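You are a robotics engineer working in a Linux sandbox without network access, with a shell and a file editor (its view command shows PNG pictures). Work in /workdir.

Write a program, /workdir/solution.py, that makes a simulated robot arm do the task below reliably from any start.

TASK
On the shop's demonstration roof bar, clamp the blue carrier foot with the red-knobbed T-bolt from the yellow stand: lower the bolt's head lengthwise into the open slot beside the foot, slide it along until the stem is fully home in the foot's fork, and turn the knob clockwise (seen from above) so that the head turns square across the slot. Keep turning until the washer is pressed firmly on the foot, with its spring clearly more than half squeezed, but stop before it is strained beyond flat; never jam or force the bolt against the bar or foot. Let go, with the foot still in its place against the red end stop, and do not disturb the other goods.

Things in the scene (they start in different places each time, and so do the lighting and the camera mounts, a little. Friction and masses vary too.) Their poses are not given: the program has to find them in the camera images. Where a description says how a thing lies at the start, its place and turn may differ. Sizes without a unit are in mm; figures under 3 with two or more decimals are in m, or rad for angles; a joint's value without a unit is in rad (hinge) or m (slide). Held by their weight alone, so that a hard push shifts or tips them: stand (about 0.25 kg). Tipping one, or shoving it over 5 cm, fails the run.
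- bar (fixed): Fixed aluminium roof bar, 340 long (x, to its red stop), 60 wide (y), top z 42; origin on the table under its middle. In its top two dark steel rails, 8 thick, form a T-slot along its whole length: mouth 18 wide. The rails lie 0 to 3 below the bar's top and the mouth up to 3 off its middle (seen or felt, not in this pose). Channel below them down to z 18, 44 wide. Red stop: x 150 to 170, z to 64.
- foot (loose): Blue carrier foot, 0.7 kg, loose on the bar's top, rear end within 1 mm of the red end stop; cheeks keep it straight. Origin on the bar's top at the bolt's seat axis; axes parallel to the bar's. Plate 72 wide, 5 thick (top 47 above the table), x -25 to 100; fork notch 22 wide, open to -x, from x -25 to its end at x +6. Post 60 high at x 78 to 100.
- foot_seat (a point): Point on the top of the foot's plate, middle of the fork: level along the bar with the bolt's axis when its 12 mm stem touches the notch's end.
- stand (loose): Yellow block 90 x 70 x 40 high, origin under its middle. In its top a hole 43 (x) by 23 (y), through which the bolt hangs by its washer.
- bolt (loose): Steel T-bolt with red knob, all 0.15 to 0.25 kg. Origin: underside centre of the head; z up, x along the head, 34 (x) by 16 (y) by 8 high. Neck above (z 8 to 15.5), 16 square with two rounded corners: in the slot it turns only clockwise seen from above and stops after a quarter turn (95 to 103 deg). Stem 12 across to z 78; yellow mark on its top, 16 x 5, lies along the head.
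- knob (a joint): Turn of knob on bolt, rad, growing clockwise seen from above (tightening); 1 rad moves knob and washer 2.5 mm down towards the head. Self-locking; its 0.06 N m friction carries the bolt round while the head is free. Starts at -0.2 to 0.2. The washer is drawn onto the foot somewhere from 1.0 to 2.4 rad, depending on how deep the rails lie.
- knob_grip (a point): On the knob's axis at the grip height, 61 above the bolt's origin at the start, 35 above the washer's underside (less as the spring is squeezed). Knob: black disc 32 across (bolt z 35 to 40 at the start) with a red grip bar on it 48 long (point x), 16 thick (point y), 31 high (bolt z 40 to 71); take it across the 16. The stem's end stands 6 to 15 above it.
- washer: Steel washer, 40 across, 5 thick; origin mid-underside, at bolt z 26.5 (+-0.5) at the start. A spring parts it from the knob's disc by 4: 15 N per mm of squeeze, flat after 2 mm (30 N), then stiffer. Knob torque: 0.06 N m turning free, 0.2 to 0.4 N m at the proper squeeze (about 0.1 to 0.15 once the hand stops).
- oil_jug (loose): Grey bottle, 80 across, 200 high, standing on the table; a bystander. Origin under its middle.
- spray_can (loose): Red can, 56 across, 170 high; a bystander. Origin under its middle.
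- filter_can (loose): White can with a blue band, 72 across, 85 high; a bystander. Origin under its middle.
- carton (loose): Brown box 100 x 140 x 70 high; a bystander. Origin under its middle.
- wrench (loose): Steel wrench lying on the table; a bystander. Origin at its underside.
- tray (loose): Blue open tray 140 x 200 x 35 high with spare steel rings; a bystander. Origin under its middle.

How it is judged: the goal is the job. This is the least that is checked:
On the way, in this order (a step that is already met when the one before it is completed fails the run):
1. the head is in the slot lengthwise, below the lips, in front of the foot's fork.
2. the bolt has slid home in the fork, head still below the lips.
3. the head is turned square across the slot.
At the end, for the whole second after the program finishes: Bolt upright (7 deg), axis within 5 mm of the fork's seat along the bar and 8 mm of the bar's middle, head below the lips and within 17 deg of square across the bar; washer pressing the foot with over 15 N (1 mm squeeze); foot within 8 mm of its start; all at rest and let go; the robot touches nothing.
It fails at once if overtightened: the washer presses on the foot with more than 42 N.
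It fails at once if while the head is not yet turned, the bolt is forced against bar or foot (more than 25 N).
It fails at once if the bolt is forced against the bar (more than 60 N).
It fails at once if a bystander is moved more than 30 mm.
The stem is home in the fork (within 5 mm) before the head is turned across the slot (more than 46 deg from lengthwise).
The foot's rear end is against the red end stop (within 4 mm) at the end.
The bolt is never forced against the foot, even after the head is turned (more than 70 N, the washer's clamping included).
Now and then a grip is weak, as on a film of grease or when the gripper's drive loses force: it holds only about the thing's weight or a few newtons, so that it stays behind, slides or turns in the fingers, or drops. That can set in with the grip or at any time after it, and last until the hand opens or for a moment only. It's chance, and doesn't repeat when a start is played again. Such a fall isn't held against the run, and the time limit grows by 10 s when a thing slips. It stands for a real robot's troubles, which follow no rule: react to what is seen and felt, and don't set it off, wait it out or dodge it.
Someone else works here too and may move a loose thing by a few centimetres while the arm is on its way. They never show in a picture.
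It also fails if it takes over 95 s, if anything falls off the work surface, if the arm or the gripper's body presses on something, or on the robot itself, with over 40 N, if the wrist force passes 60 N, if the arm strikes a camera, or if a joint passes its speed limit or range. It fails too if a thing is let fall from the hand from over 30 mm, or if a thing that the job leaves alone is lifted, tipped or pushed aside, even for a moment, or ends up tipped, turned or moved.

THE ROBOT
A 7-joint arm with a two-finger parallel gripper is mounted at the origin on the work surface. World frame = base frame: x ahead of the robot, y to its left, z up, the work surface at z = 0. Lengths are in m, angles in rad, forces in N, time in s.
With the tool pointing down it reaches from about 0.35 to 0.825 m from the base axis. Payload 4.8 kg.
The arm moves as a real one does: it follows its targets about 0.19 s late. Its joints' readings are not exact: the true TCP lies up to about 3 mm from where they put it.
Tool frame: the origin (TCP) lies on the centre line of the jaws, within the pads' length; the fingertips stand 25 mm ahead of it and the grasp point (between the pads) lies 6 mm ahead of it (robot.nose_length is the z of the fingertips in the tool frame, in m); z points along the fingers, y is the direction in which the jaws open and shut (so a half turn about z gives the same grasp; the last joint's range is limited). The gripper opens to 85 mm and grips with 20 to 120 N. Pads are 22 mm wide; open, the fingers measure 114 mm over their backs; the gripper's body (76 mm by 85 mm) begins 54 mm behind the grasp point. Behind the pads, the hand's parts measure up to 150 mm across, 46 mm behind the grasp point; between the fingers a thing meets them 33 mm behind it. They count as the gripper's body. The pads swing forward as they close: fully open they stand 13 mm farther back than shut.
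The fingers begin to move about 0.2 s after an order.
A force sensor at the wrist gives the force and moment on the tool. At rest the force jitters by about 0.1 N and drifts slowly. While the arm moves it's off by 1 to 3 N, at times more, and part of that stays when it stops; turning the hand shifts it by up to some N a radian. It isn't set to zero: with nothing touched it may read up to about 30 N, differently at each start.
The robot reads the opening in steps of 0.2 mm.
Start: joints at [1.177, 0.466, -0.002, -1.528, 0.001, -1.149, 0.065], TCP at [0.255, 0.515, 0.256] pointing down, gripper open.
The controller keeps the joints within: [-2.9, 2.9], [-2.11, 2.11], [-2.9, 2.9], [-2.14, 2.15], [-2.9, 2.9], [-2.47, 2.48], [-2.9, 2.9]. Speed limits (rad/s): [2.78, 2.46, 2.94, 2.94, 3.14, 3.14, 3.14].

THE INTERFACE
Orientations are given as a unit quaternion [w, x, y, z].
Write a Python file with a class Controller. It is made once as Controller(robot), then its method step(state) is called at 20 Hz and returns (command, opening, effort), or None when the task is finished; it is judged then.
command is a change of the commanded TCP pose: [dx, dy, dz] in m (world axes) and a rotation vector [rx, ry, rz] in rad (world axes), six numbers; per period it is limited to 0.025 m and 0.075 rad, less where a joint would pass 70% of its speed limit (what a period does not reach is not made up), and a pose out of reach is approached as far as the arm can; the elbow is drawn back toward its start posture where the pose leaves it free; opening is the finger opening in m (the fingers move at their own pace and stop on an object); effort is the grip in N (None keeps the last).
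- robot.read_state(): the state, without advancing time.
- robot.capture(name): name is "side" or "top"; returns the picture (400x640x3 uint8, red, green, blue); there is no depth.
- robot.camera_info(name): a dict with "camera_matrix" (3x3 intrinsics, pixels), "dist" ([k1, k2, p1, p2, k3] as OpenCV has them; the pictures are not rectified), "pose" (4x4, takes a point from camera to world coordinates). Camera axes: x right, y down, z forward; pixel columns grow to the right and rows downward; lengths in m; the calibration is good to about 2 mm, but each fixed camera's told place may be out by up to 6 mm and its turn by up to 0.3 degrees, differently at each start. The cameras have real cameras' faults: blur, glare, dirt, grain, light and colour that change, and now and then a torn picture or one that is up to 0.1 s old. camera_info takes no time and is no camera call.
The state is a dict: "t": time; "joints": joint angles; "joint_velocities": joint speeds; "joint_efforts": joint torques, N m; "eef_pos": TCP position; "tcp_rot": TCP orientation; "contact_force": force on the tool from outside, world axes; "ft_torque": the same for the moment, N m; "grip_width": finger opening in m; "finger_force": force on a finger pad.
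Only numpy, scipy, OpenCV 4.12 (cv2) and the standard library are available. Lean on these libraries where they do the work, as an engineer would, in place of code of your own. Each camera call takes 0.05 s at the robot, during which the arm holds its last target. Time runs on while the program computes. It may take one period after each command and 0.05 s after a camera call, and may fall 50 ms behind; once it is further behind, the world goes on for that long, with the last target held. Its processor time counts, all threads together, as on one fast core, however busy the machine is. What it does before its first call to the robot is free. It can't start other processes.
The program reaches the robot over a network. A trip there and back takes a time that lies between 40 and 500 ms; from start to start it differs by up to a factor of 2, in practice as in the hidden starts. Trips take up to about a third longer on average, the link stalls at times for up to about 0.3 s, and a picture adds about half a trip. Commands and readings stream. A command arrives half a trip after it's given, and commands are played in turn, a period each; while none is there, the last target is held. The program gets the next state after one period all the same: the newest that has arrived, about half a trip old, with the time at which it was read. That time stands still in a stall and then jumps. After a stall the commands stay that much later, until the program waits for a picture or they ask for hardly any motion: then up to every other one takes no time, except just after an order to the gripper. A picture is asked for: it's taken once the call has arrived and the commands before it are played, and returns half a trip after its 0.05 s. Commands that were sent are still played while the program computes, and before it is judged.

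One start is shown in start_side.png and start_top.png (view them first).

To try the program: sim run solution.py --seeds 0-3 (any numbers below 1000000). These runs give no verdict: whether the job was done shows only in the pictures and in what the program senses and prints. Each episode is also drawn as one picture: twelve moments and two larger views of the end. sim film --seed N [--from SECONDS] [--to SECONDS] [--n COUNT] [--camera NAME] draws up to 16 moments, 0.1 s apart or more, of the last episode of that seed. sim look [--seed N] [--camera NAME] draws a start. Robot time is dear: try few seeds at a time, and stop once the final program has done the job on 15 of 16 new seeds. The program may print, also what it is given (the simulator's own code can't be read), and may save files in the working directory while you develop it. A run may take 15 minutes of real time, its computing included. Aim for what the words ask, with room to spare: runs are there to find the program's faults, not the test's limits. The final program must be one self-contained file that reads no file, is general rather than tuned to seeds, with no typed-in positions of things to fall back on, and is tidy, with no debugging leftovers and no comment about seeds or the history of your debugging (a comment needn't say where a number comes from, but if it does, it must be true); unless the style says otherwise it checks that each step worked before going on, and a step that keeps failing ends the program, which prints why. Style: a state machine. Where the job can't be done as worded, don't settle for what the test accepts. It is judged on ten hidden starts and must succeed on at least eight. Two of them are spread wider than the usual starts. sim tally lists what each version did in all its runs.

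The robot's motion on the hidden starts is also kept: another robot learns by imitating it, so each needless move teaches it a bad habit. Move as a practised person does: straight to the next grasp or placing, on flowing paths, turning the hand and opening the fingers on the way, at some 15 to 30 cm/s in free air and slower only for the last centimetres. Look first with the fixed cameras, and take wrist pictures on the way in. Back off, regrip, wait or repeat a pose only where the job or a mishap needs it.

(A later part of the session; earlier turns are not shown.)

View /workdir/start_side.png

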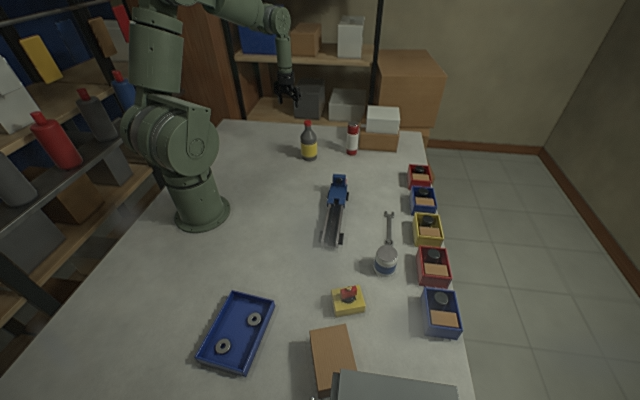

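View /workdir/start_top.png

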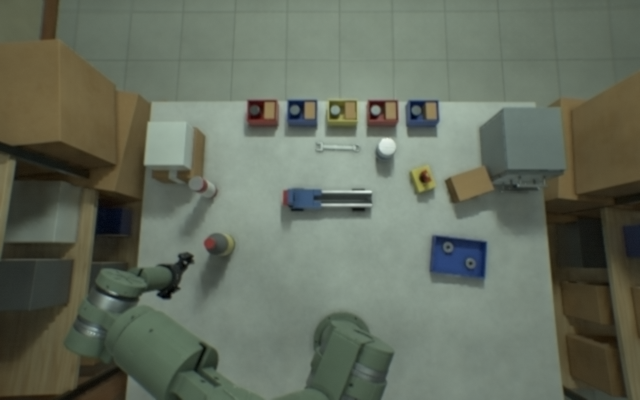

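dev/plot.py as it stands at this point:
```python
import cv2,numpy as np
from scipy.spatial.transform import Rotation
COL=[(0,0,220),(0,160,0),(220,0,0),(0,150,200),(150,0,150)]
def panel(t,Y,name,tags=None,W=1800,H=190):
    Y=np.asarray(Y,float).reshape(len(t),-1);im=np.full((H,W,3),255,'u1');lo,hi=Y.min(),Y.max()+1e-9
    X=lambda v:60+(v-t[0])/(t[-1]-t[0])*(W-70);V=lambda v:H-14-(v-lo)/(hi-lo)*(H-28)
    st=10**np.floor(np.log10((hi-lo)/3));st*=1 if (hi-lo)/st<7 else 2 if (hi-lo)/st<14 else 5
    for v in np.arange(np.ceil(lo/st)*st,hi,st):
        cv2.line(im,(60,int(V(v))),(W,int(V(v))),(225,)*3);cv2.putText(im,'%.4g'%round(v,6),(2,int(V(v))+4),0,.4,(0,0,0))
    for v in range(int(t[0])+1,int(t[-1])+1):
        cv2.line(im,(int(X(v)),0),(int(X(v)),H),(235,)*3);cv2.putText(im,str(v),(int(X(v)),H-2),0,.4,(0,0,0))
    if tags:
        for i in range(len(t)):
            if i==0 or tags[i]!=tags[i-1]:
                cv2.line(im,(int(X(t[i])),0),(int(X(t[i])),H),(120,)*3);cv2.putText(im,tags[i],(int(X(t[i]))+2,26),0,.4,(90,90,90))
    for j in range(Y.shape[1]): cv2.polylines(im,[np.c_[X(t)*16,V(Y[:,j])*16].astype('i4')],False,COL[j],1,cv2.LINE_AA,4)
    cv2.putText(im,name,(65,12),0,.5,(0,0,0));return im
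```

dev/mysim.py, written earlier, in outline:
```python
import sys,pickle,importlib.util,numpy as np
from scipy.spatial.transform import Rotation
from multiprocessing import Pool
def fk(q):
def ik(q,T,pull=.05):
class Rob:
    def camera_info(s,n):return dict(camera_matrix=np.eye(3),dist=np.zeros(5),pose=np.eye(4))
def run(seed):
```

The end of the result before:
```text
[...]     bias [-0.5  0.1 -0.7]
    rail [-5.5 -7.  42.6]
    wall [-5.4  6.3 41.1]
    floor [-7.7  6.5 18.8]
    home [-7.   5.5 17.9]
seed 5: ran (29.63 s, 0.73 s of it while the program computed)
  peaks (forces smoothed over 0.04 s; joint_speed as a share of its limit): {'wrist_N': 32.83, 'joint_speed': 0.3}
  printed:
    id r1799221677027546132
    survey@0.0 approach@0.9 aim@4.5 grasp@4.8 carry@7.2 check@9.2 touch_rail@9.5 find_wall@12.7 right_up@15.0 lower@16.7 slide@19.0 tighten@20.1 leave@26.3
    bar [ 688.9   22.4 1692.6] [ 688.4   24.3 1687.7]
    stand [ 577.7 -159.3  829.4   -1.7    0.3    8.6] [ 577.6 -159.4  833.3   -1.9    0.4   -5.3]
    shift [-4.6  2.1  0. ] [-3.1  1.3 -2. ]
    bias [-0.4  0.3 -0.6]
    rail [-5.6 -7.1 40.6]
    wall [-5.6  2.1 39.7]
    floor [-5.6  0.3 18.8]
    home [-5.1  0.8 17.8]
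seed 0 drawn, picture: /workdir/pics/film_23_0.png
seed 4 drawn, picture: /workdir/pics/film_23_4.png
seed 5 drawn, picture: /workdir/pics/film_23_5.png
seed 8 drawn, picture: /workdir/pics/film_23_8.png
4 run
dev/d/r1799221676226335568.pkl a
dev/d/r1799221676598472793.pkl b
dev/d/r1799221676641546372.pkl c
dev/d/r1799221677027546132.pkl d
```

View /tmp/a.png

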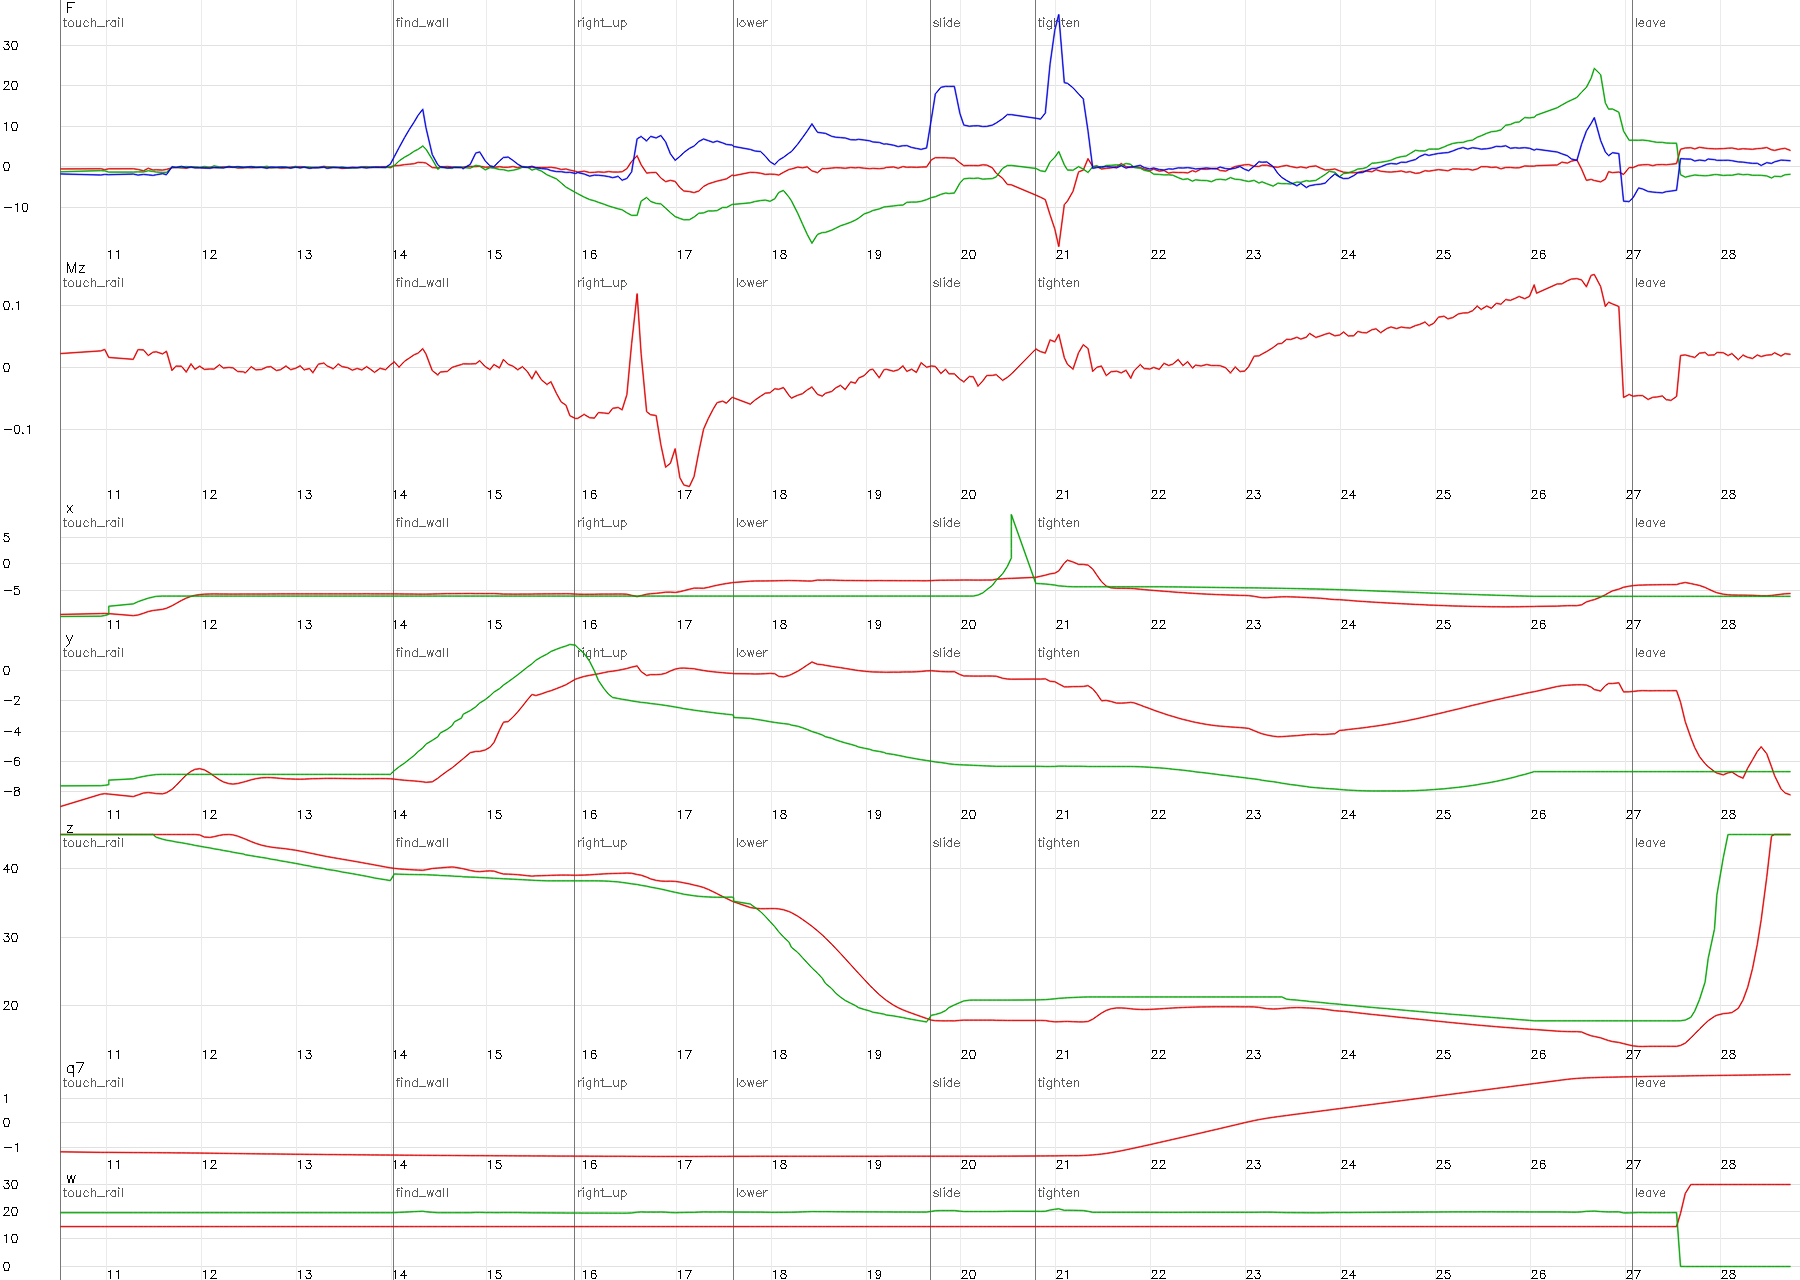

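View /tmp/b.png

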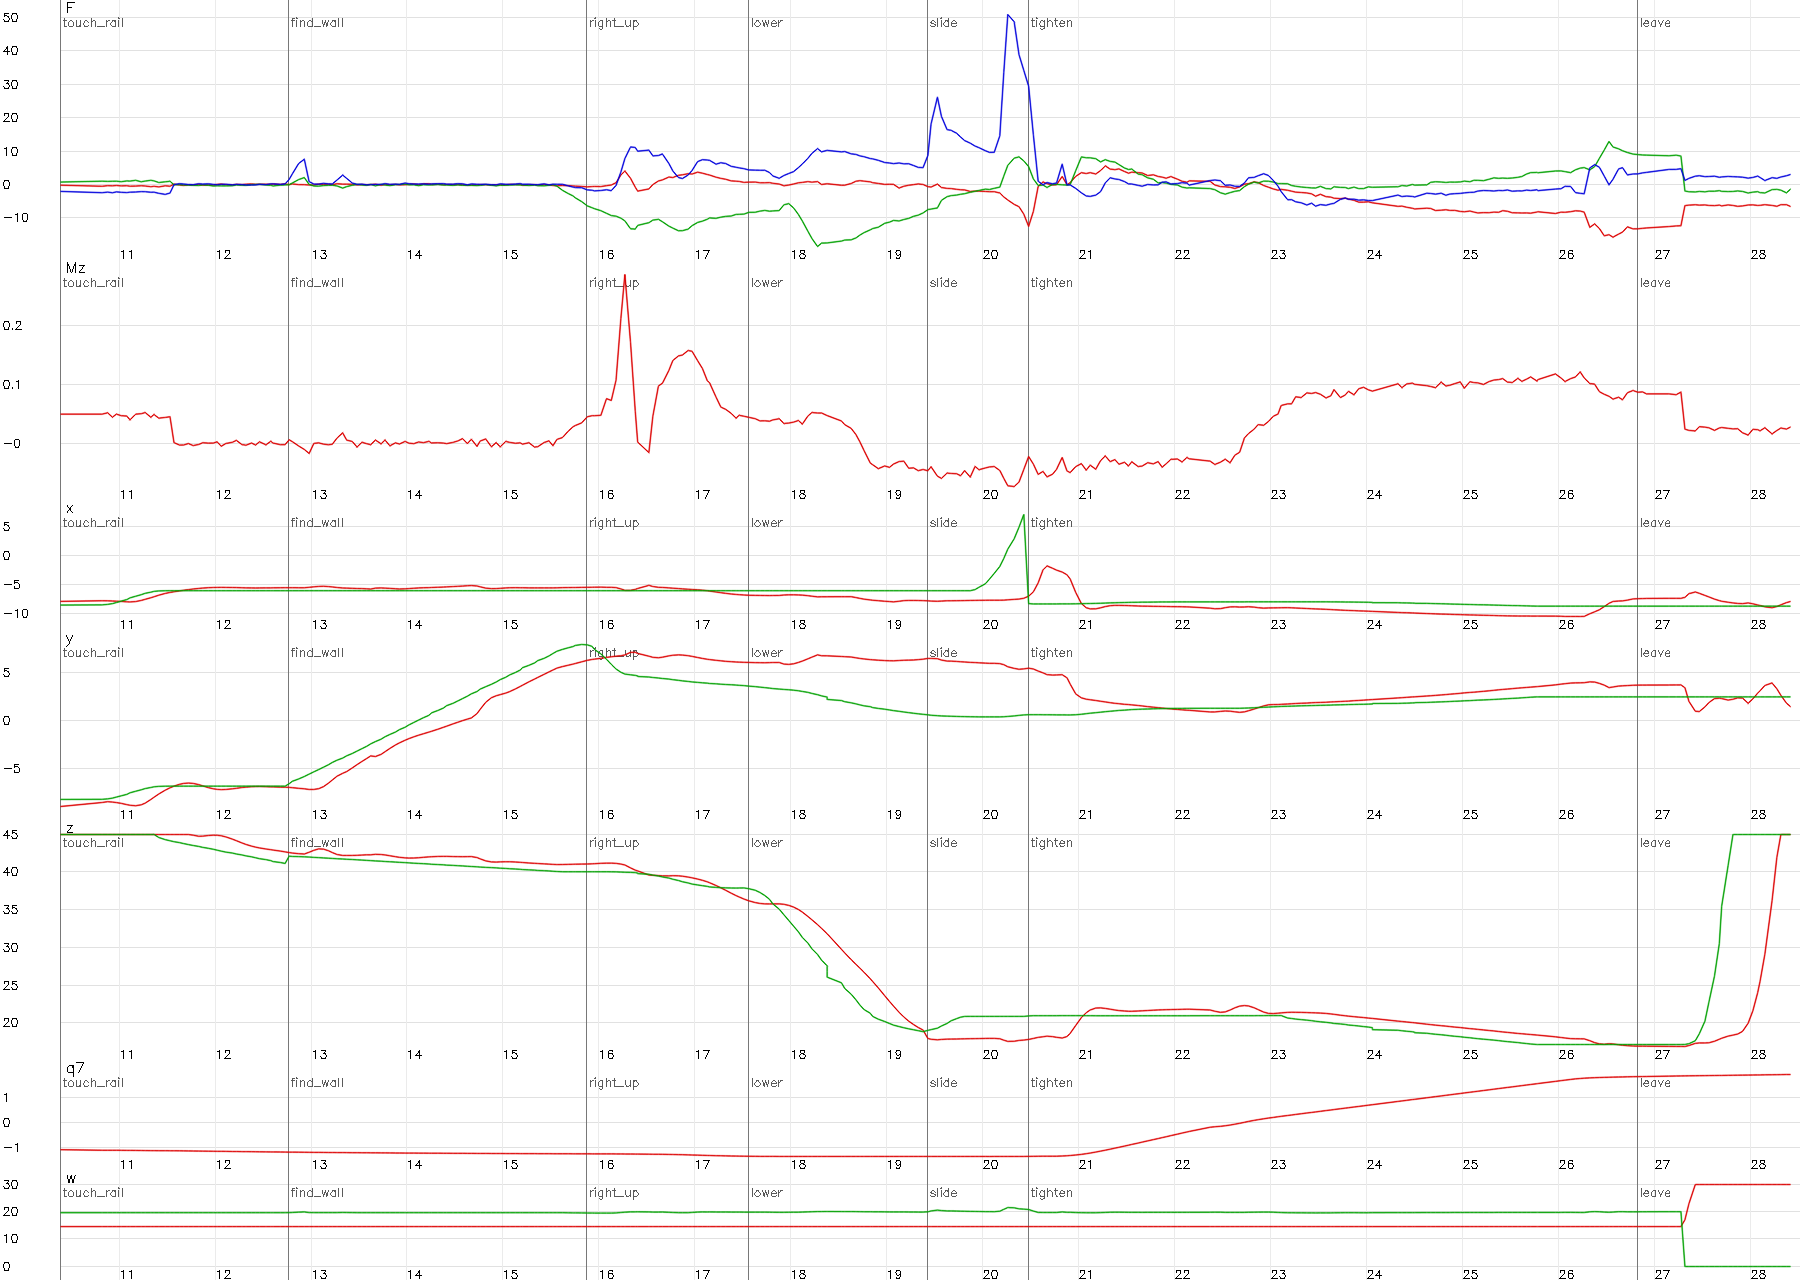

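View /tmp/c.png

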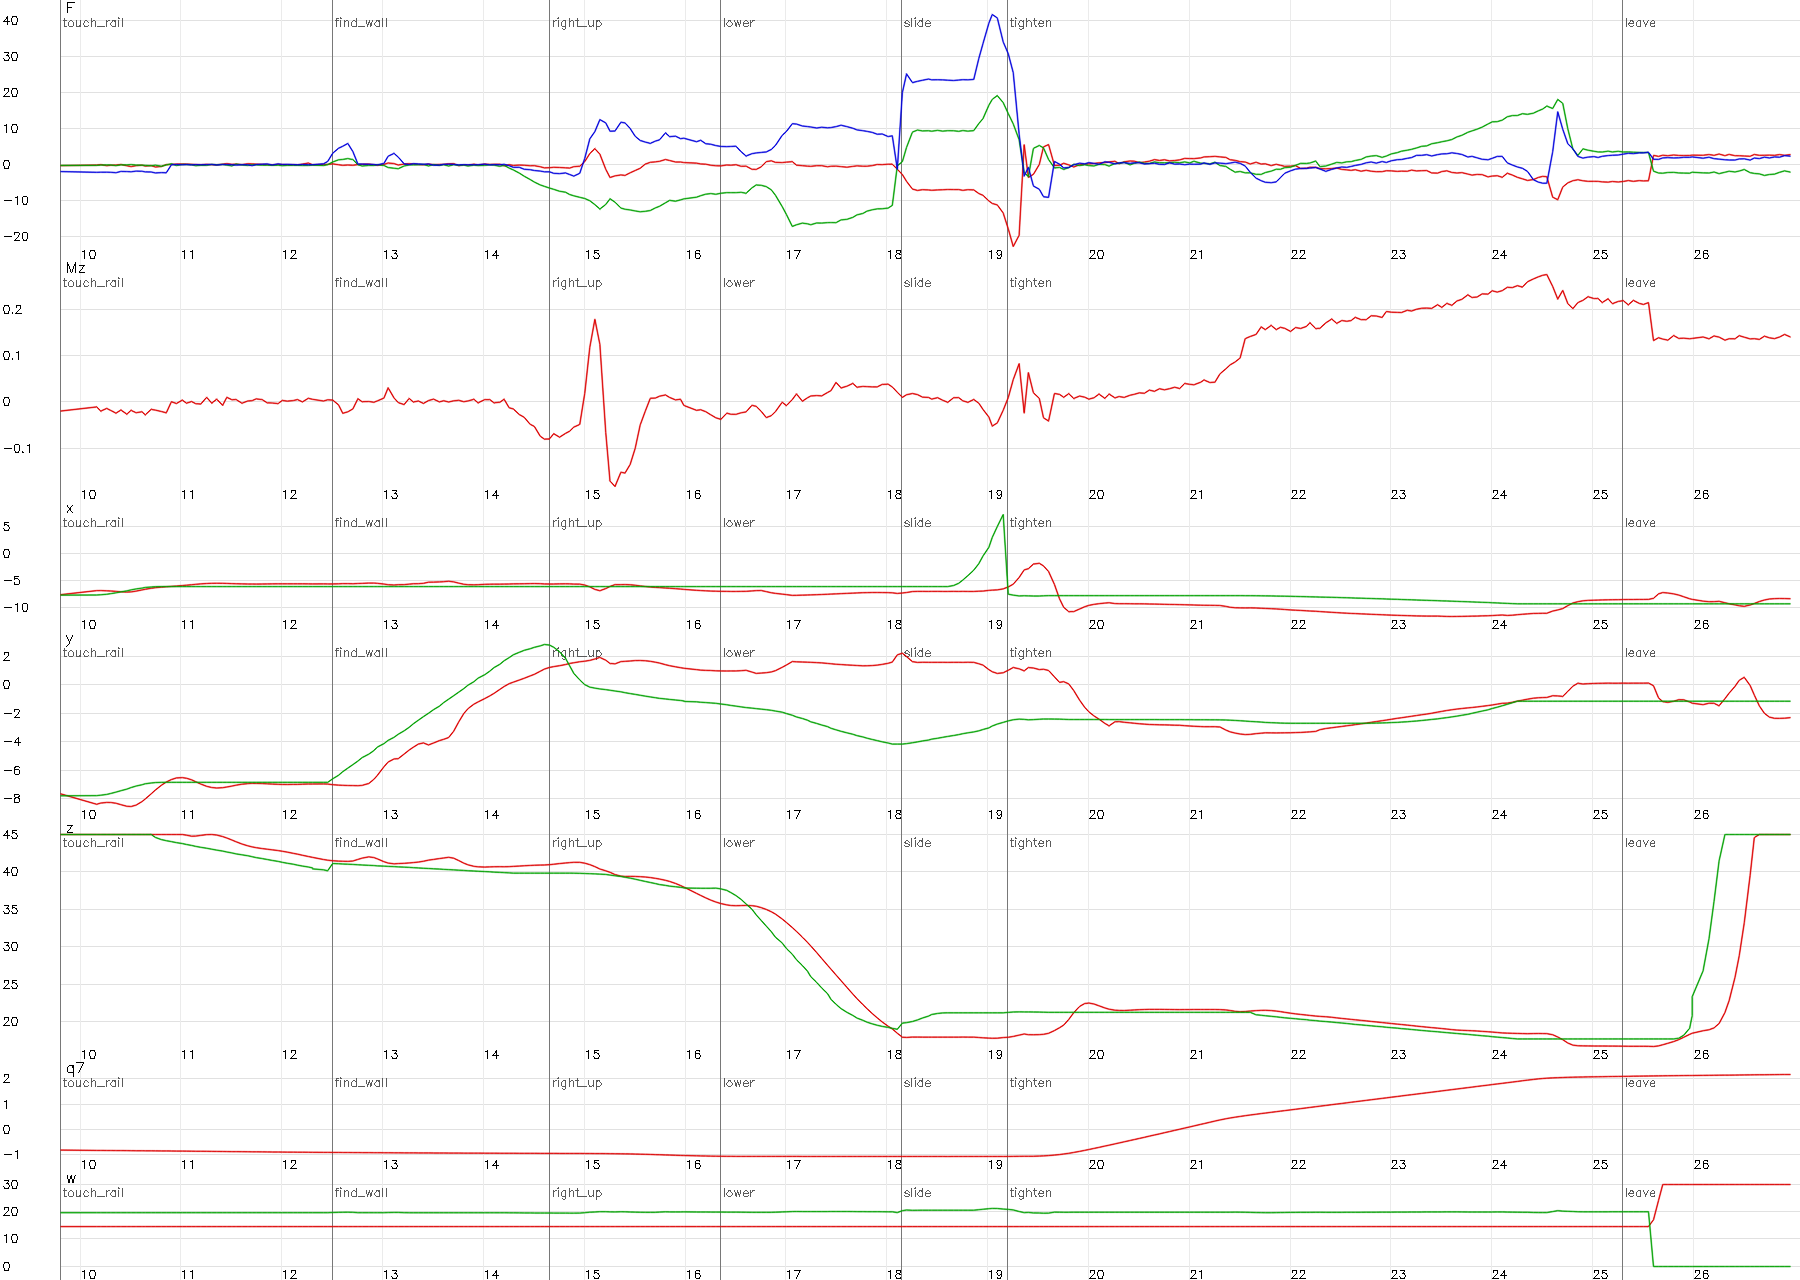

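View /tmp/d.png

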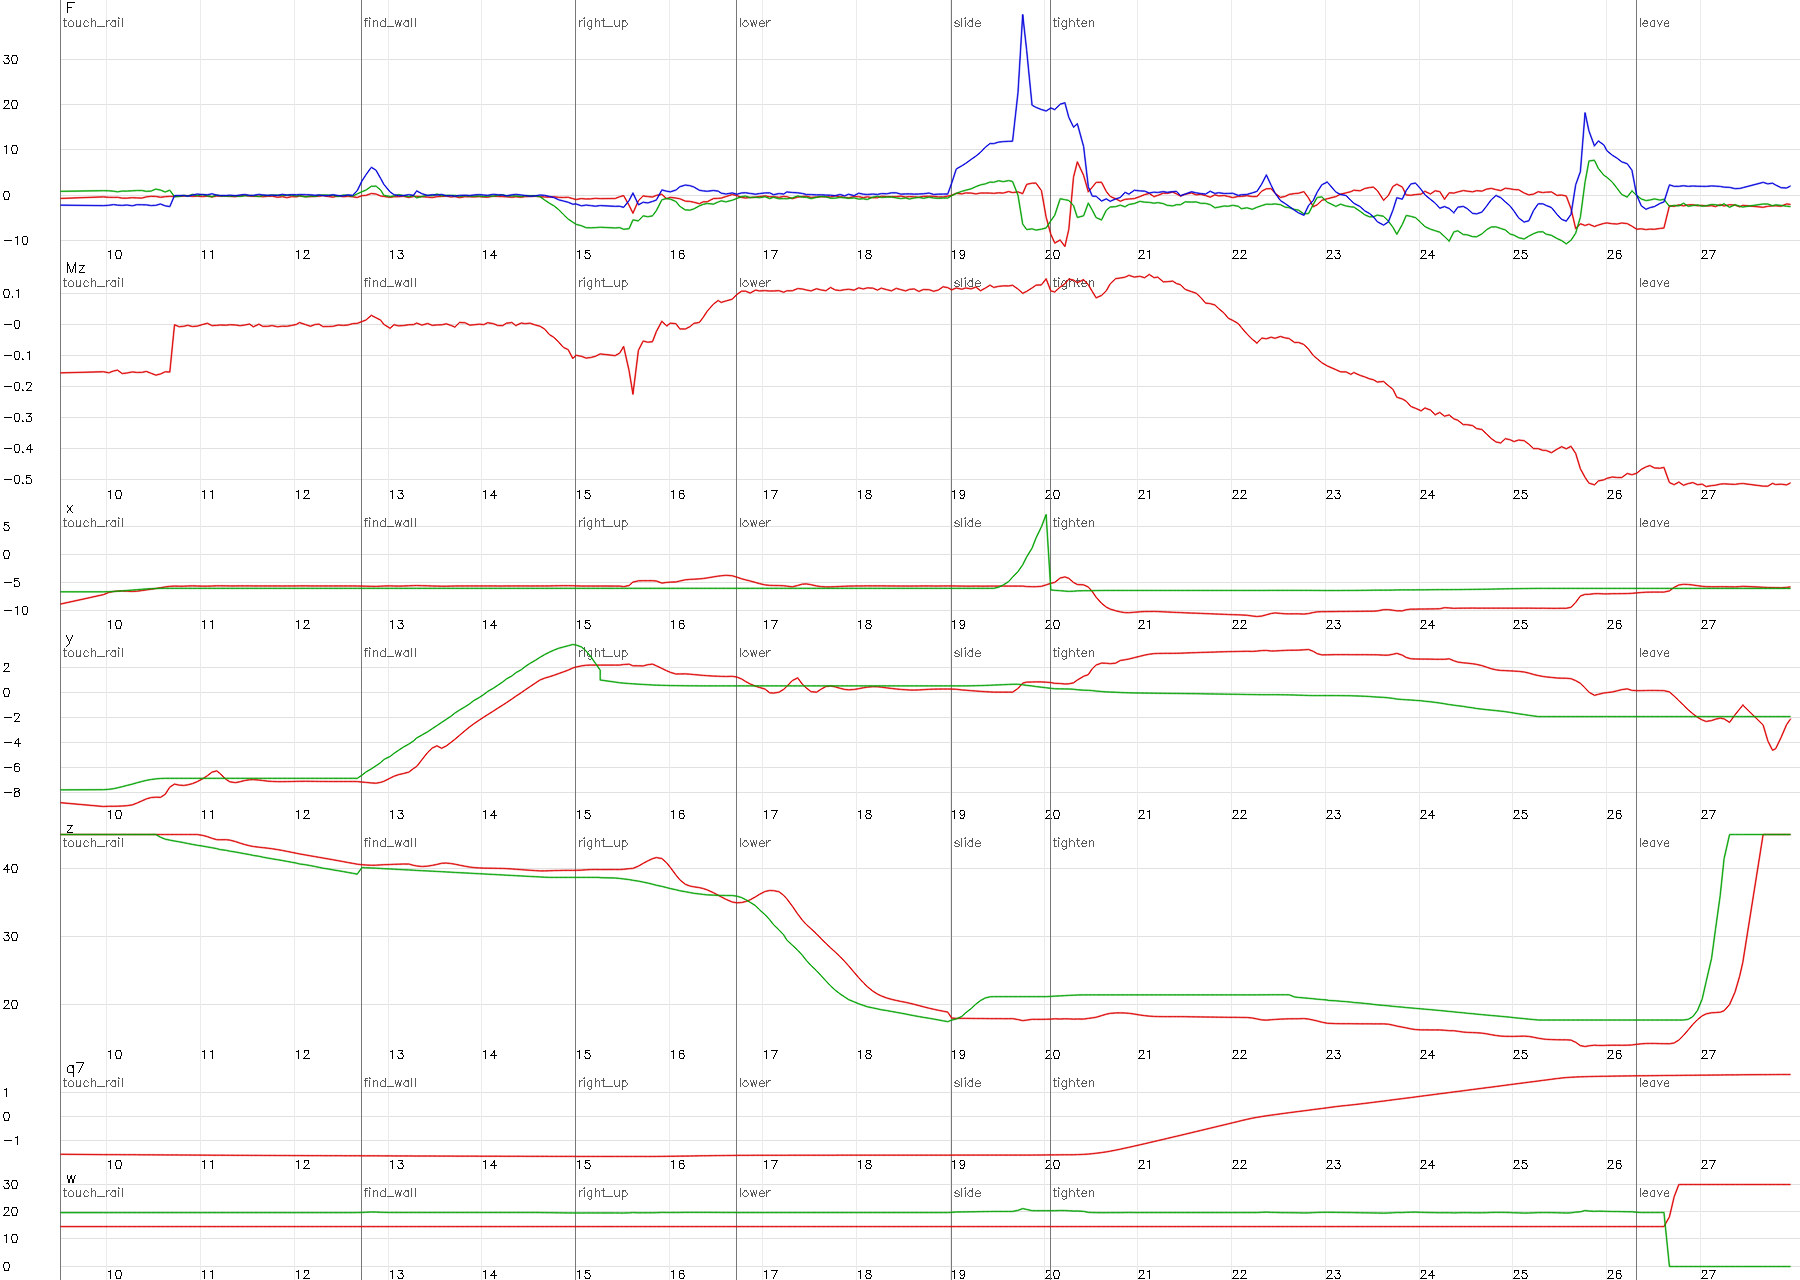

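```bash
cd /workdir; cat > dev/t9.py <<'E'
import sys;sys.path.insert(0,'dev');sys.argv=sys.argv[:1]
from plot import *
import pickle,glob
from mysim import fk,ik,Q0,C,FC,twist
np.set_printoptions(precision=2,suppress=True,linewidth=170)
def load(fn,comp):
    L=pickle.load(open(fn,'rb'))['log'];c=Q0.copy();Cq=[]
    for l in L:
        if 'target' in l:T=l['target']
        else:T=C['frame'](l['cp'],rot=Rotation.from_quat(l['cR'],scalar_first=True).as_matrix())
        Cq.append(T)
    return L,Cq
if __name__=='__main__':
  for fn,o,D in zip(sorted(glob.glob('dev/d/r*.pkl'))[:2],'ab',(.2,.3)):
    L,Ts=load(fn,0);i0=[l['tag'] for l in L].index('touch_rail')+20;L=L[i0:];Ts=Ts[i0:];g=lambda k:np.array([l[k] for l in L]);t=g('t');tags=list(g('tag'));n=round(D/.05)
    E=[];G=[]
    for i,l in enumerate(L):
        F,J,w=fk(l['joints']);E.append(np.linalg.pinv(J)@twist(F,Ts[max(i-n,0)]));G.append(w)
    E=np.array(E);E-=np.array([1.3,1,0,-1.3,0,2,0])*1e-3;tau=g('joint_efforts')-G;v=g('joint_velocities')
    KP=[2900,3600,2000,1220,370,200]
    cv2.imwrite('/tmp/%s.png'%o,np.vstack([panel(t,g('f'),'F',tags,H=170)]+sum([[panel(t,np.c_[v[:,j].clip(-.02,.02),E[:,j].clip(-.02,.02)]*1e3,'v,err%d'%(j+1),tags,H=200),panel(t,tau[:,j],'tau%d'%(j+1),tags,H=200)] for j in(1,3,5)],[])))
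E
python3 dev/t9.py
```

View /tmp/a.png

View /tmp/b.png

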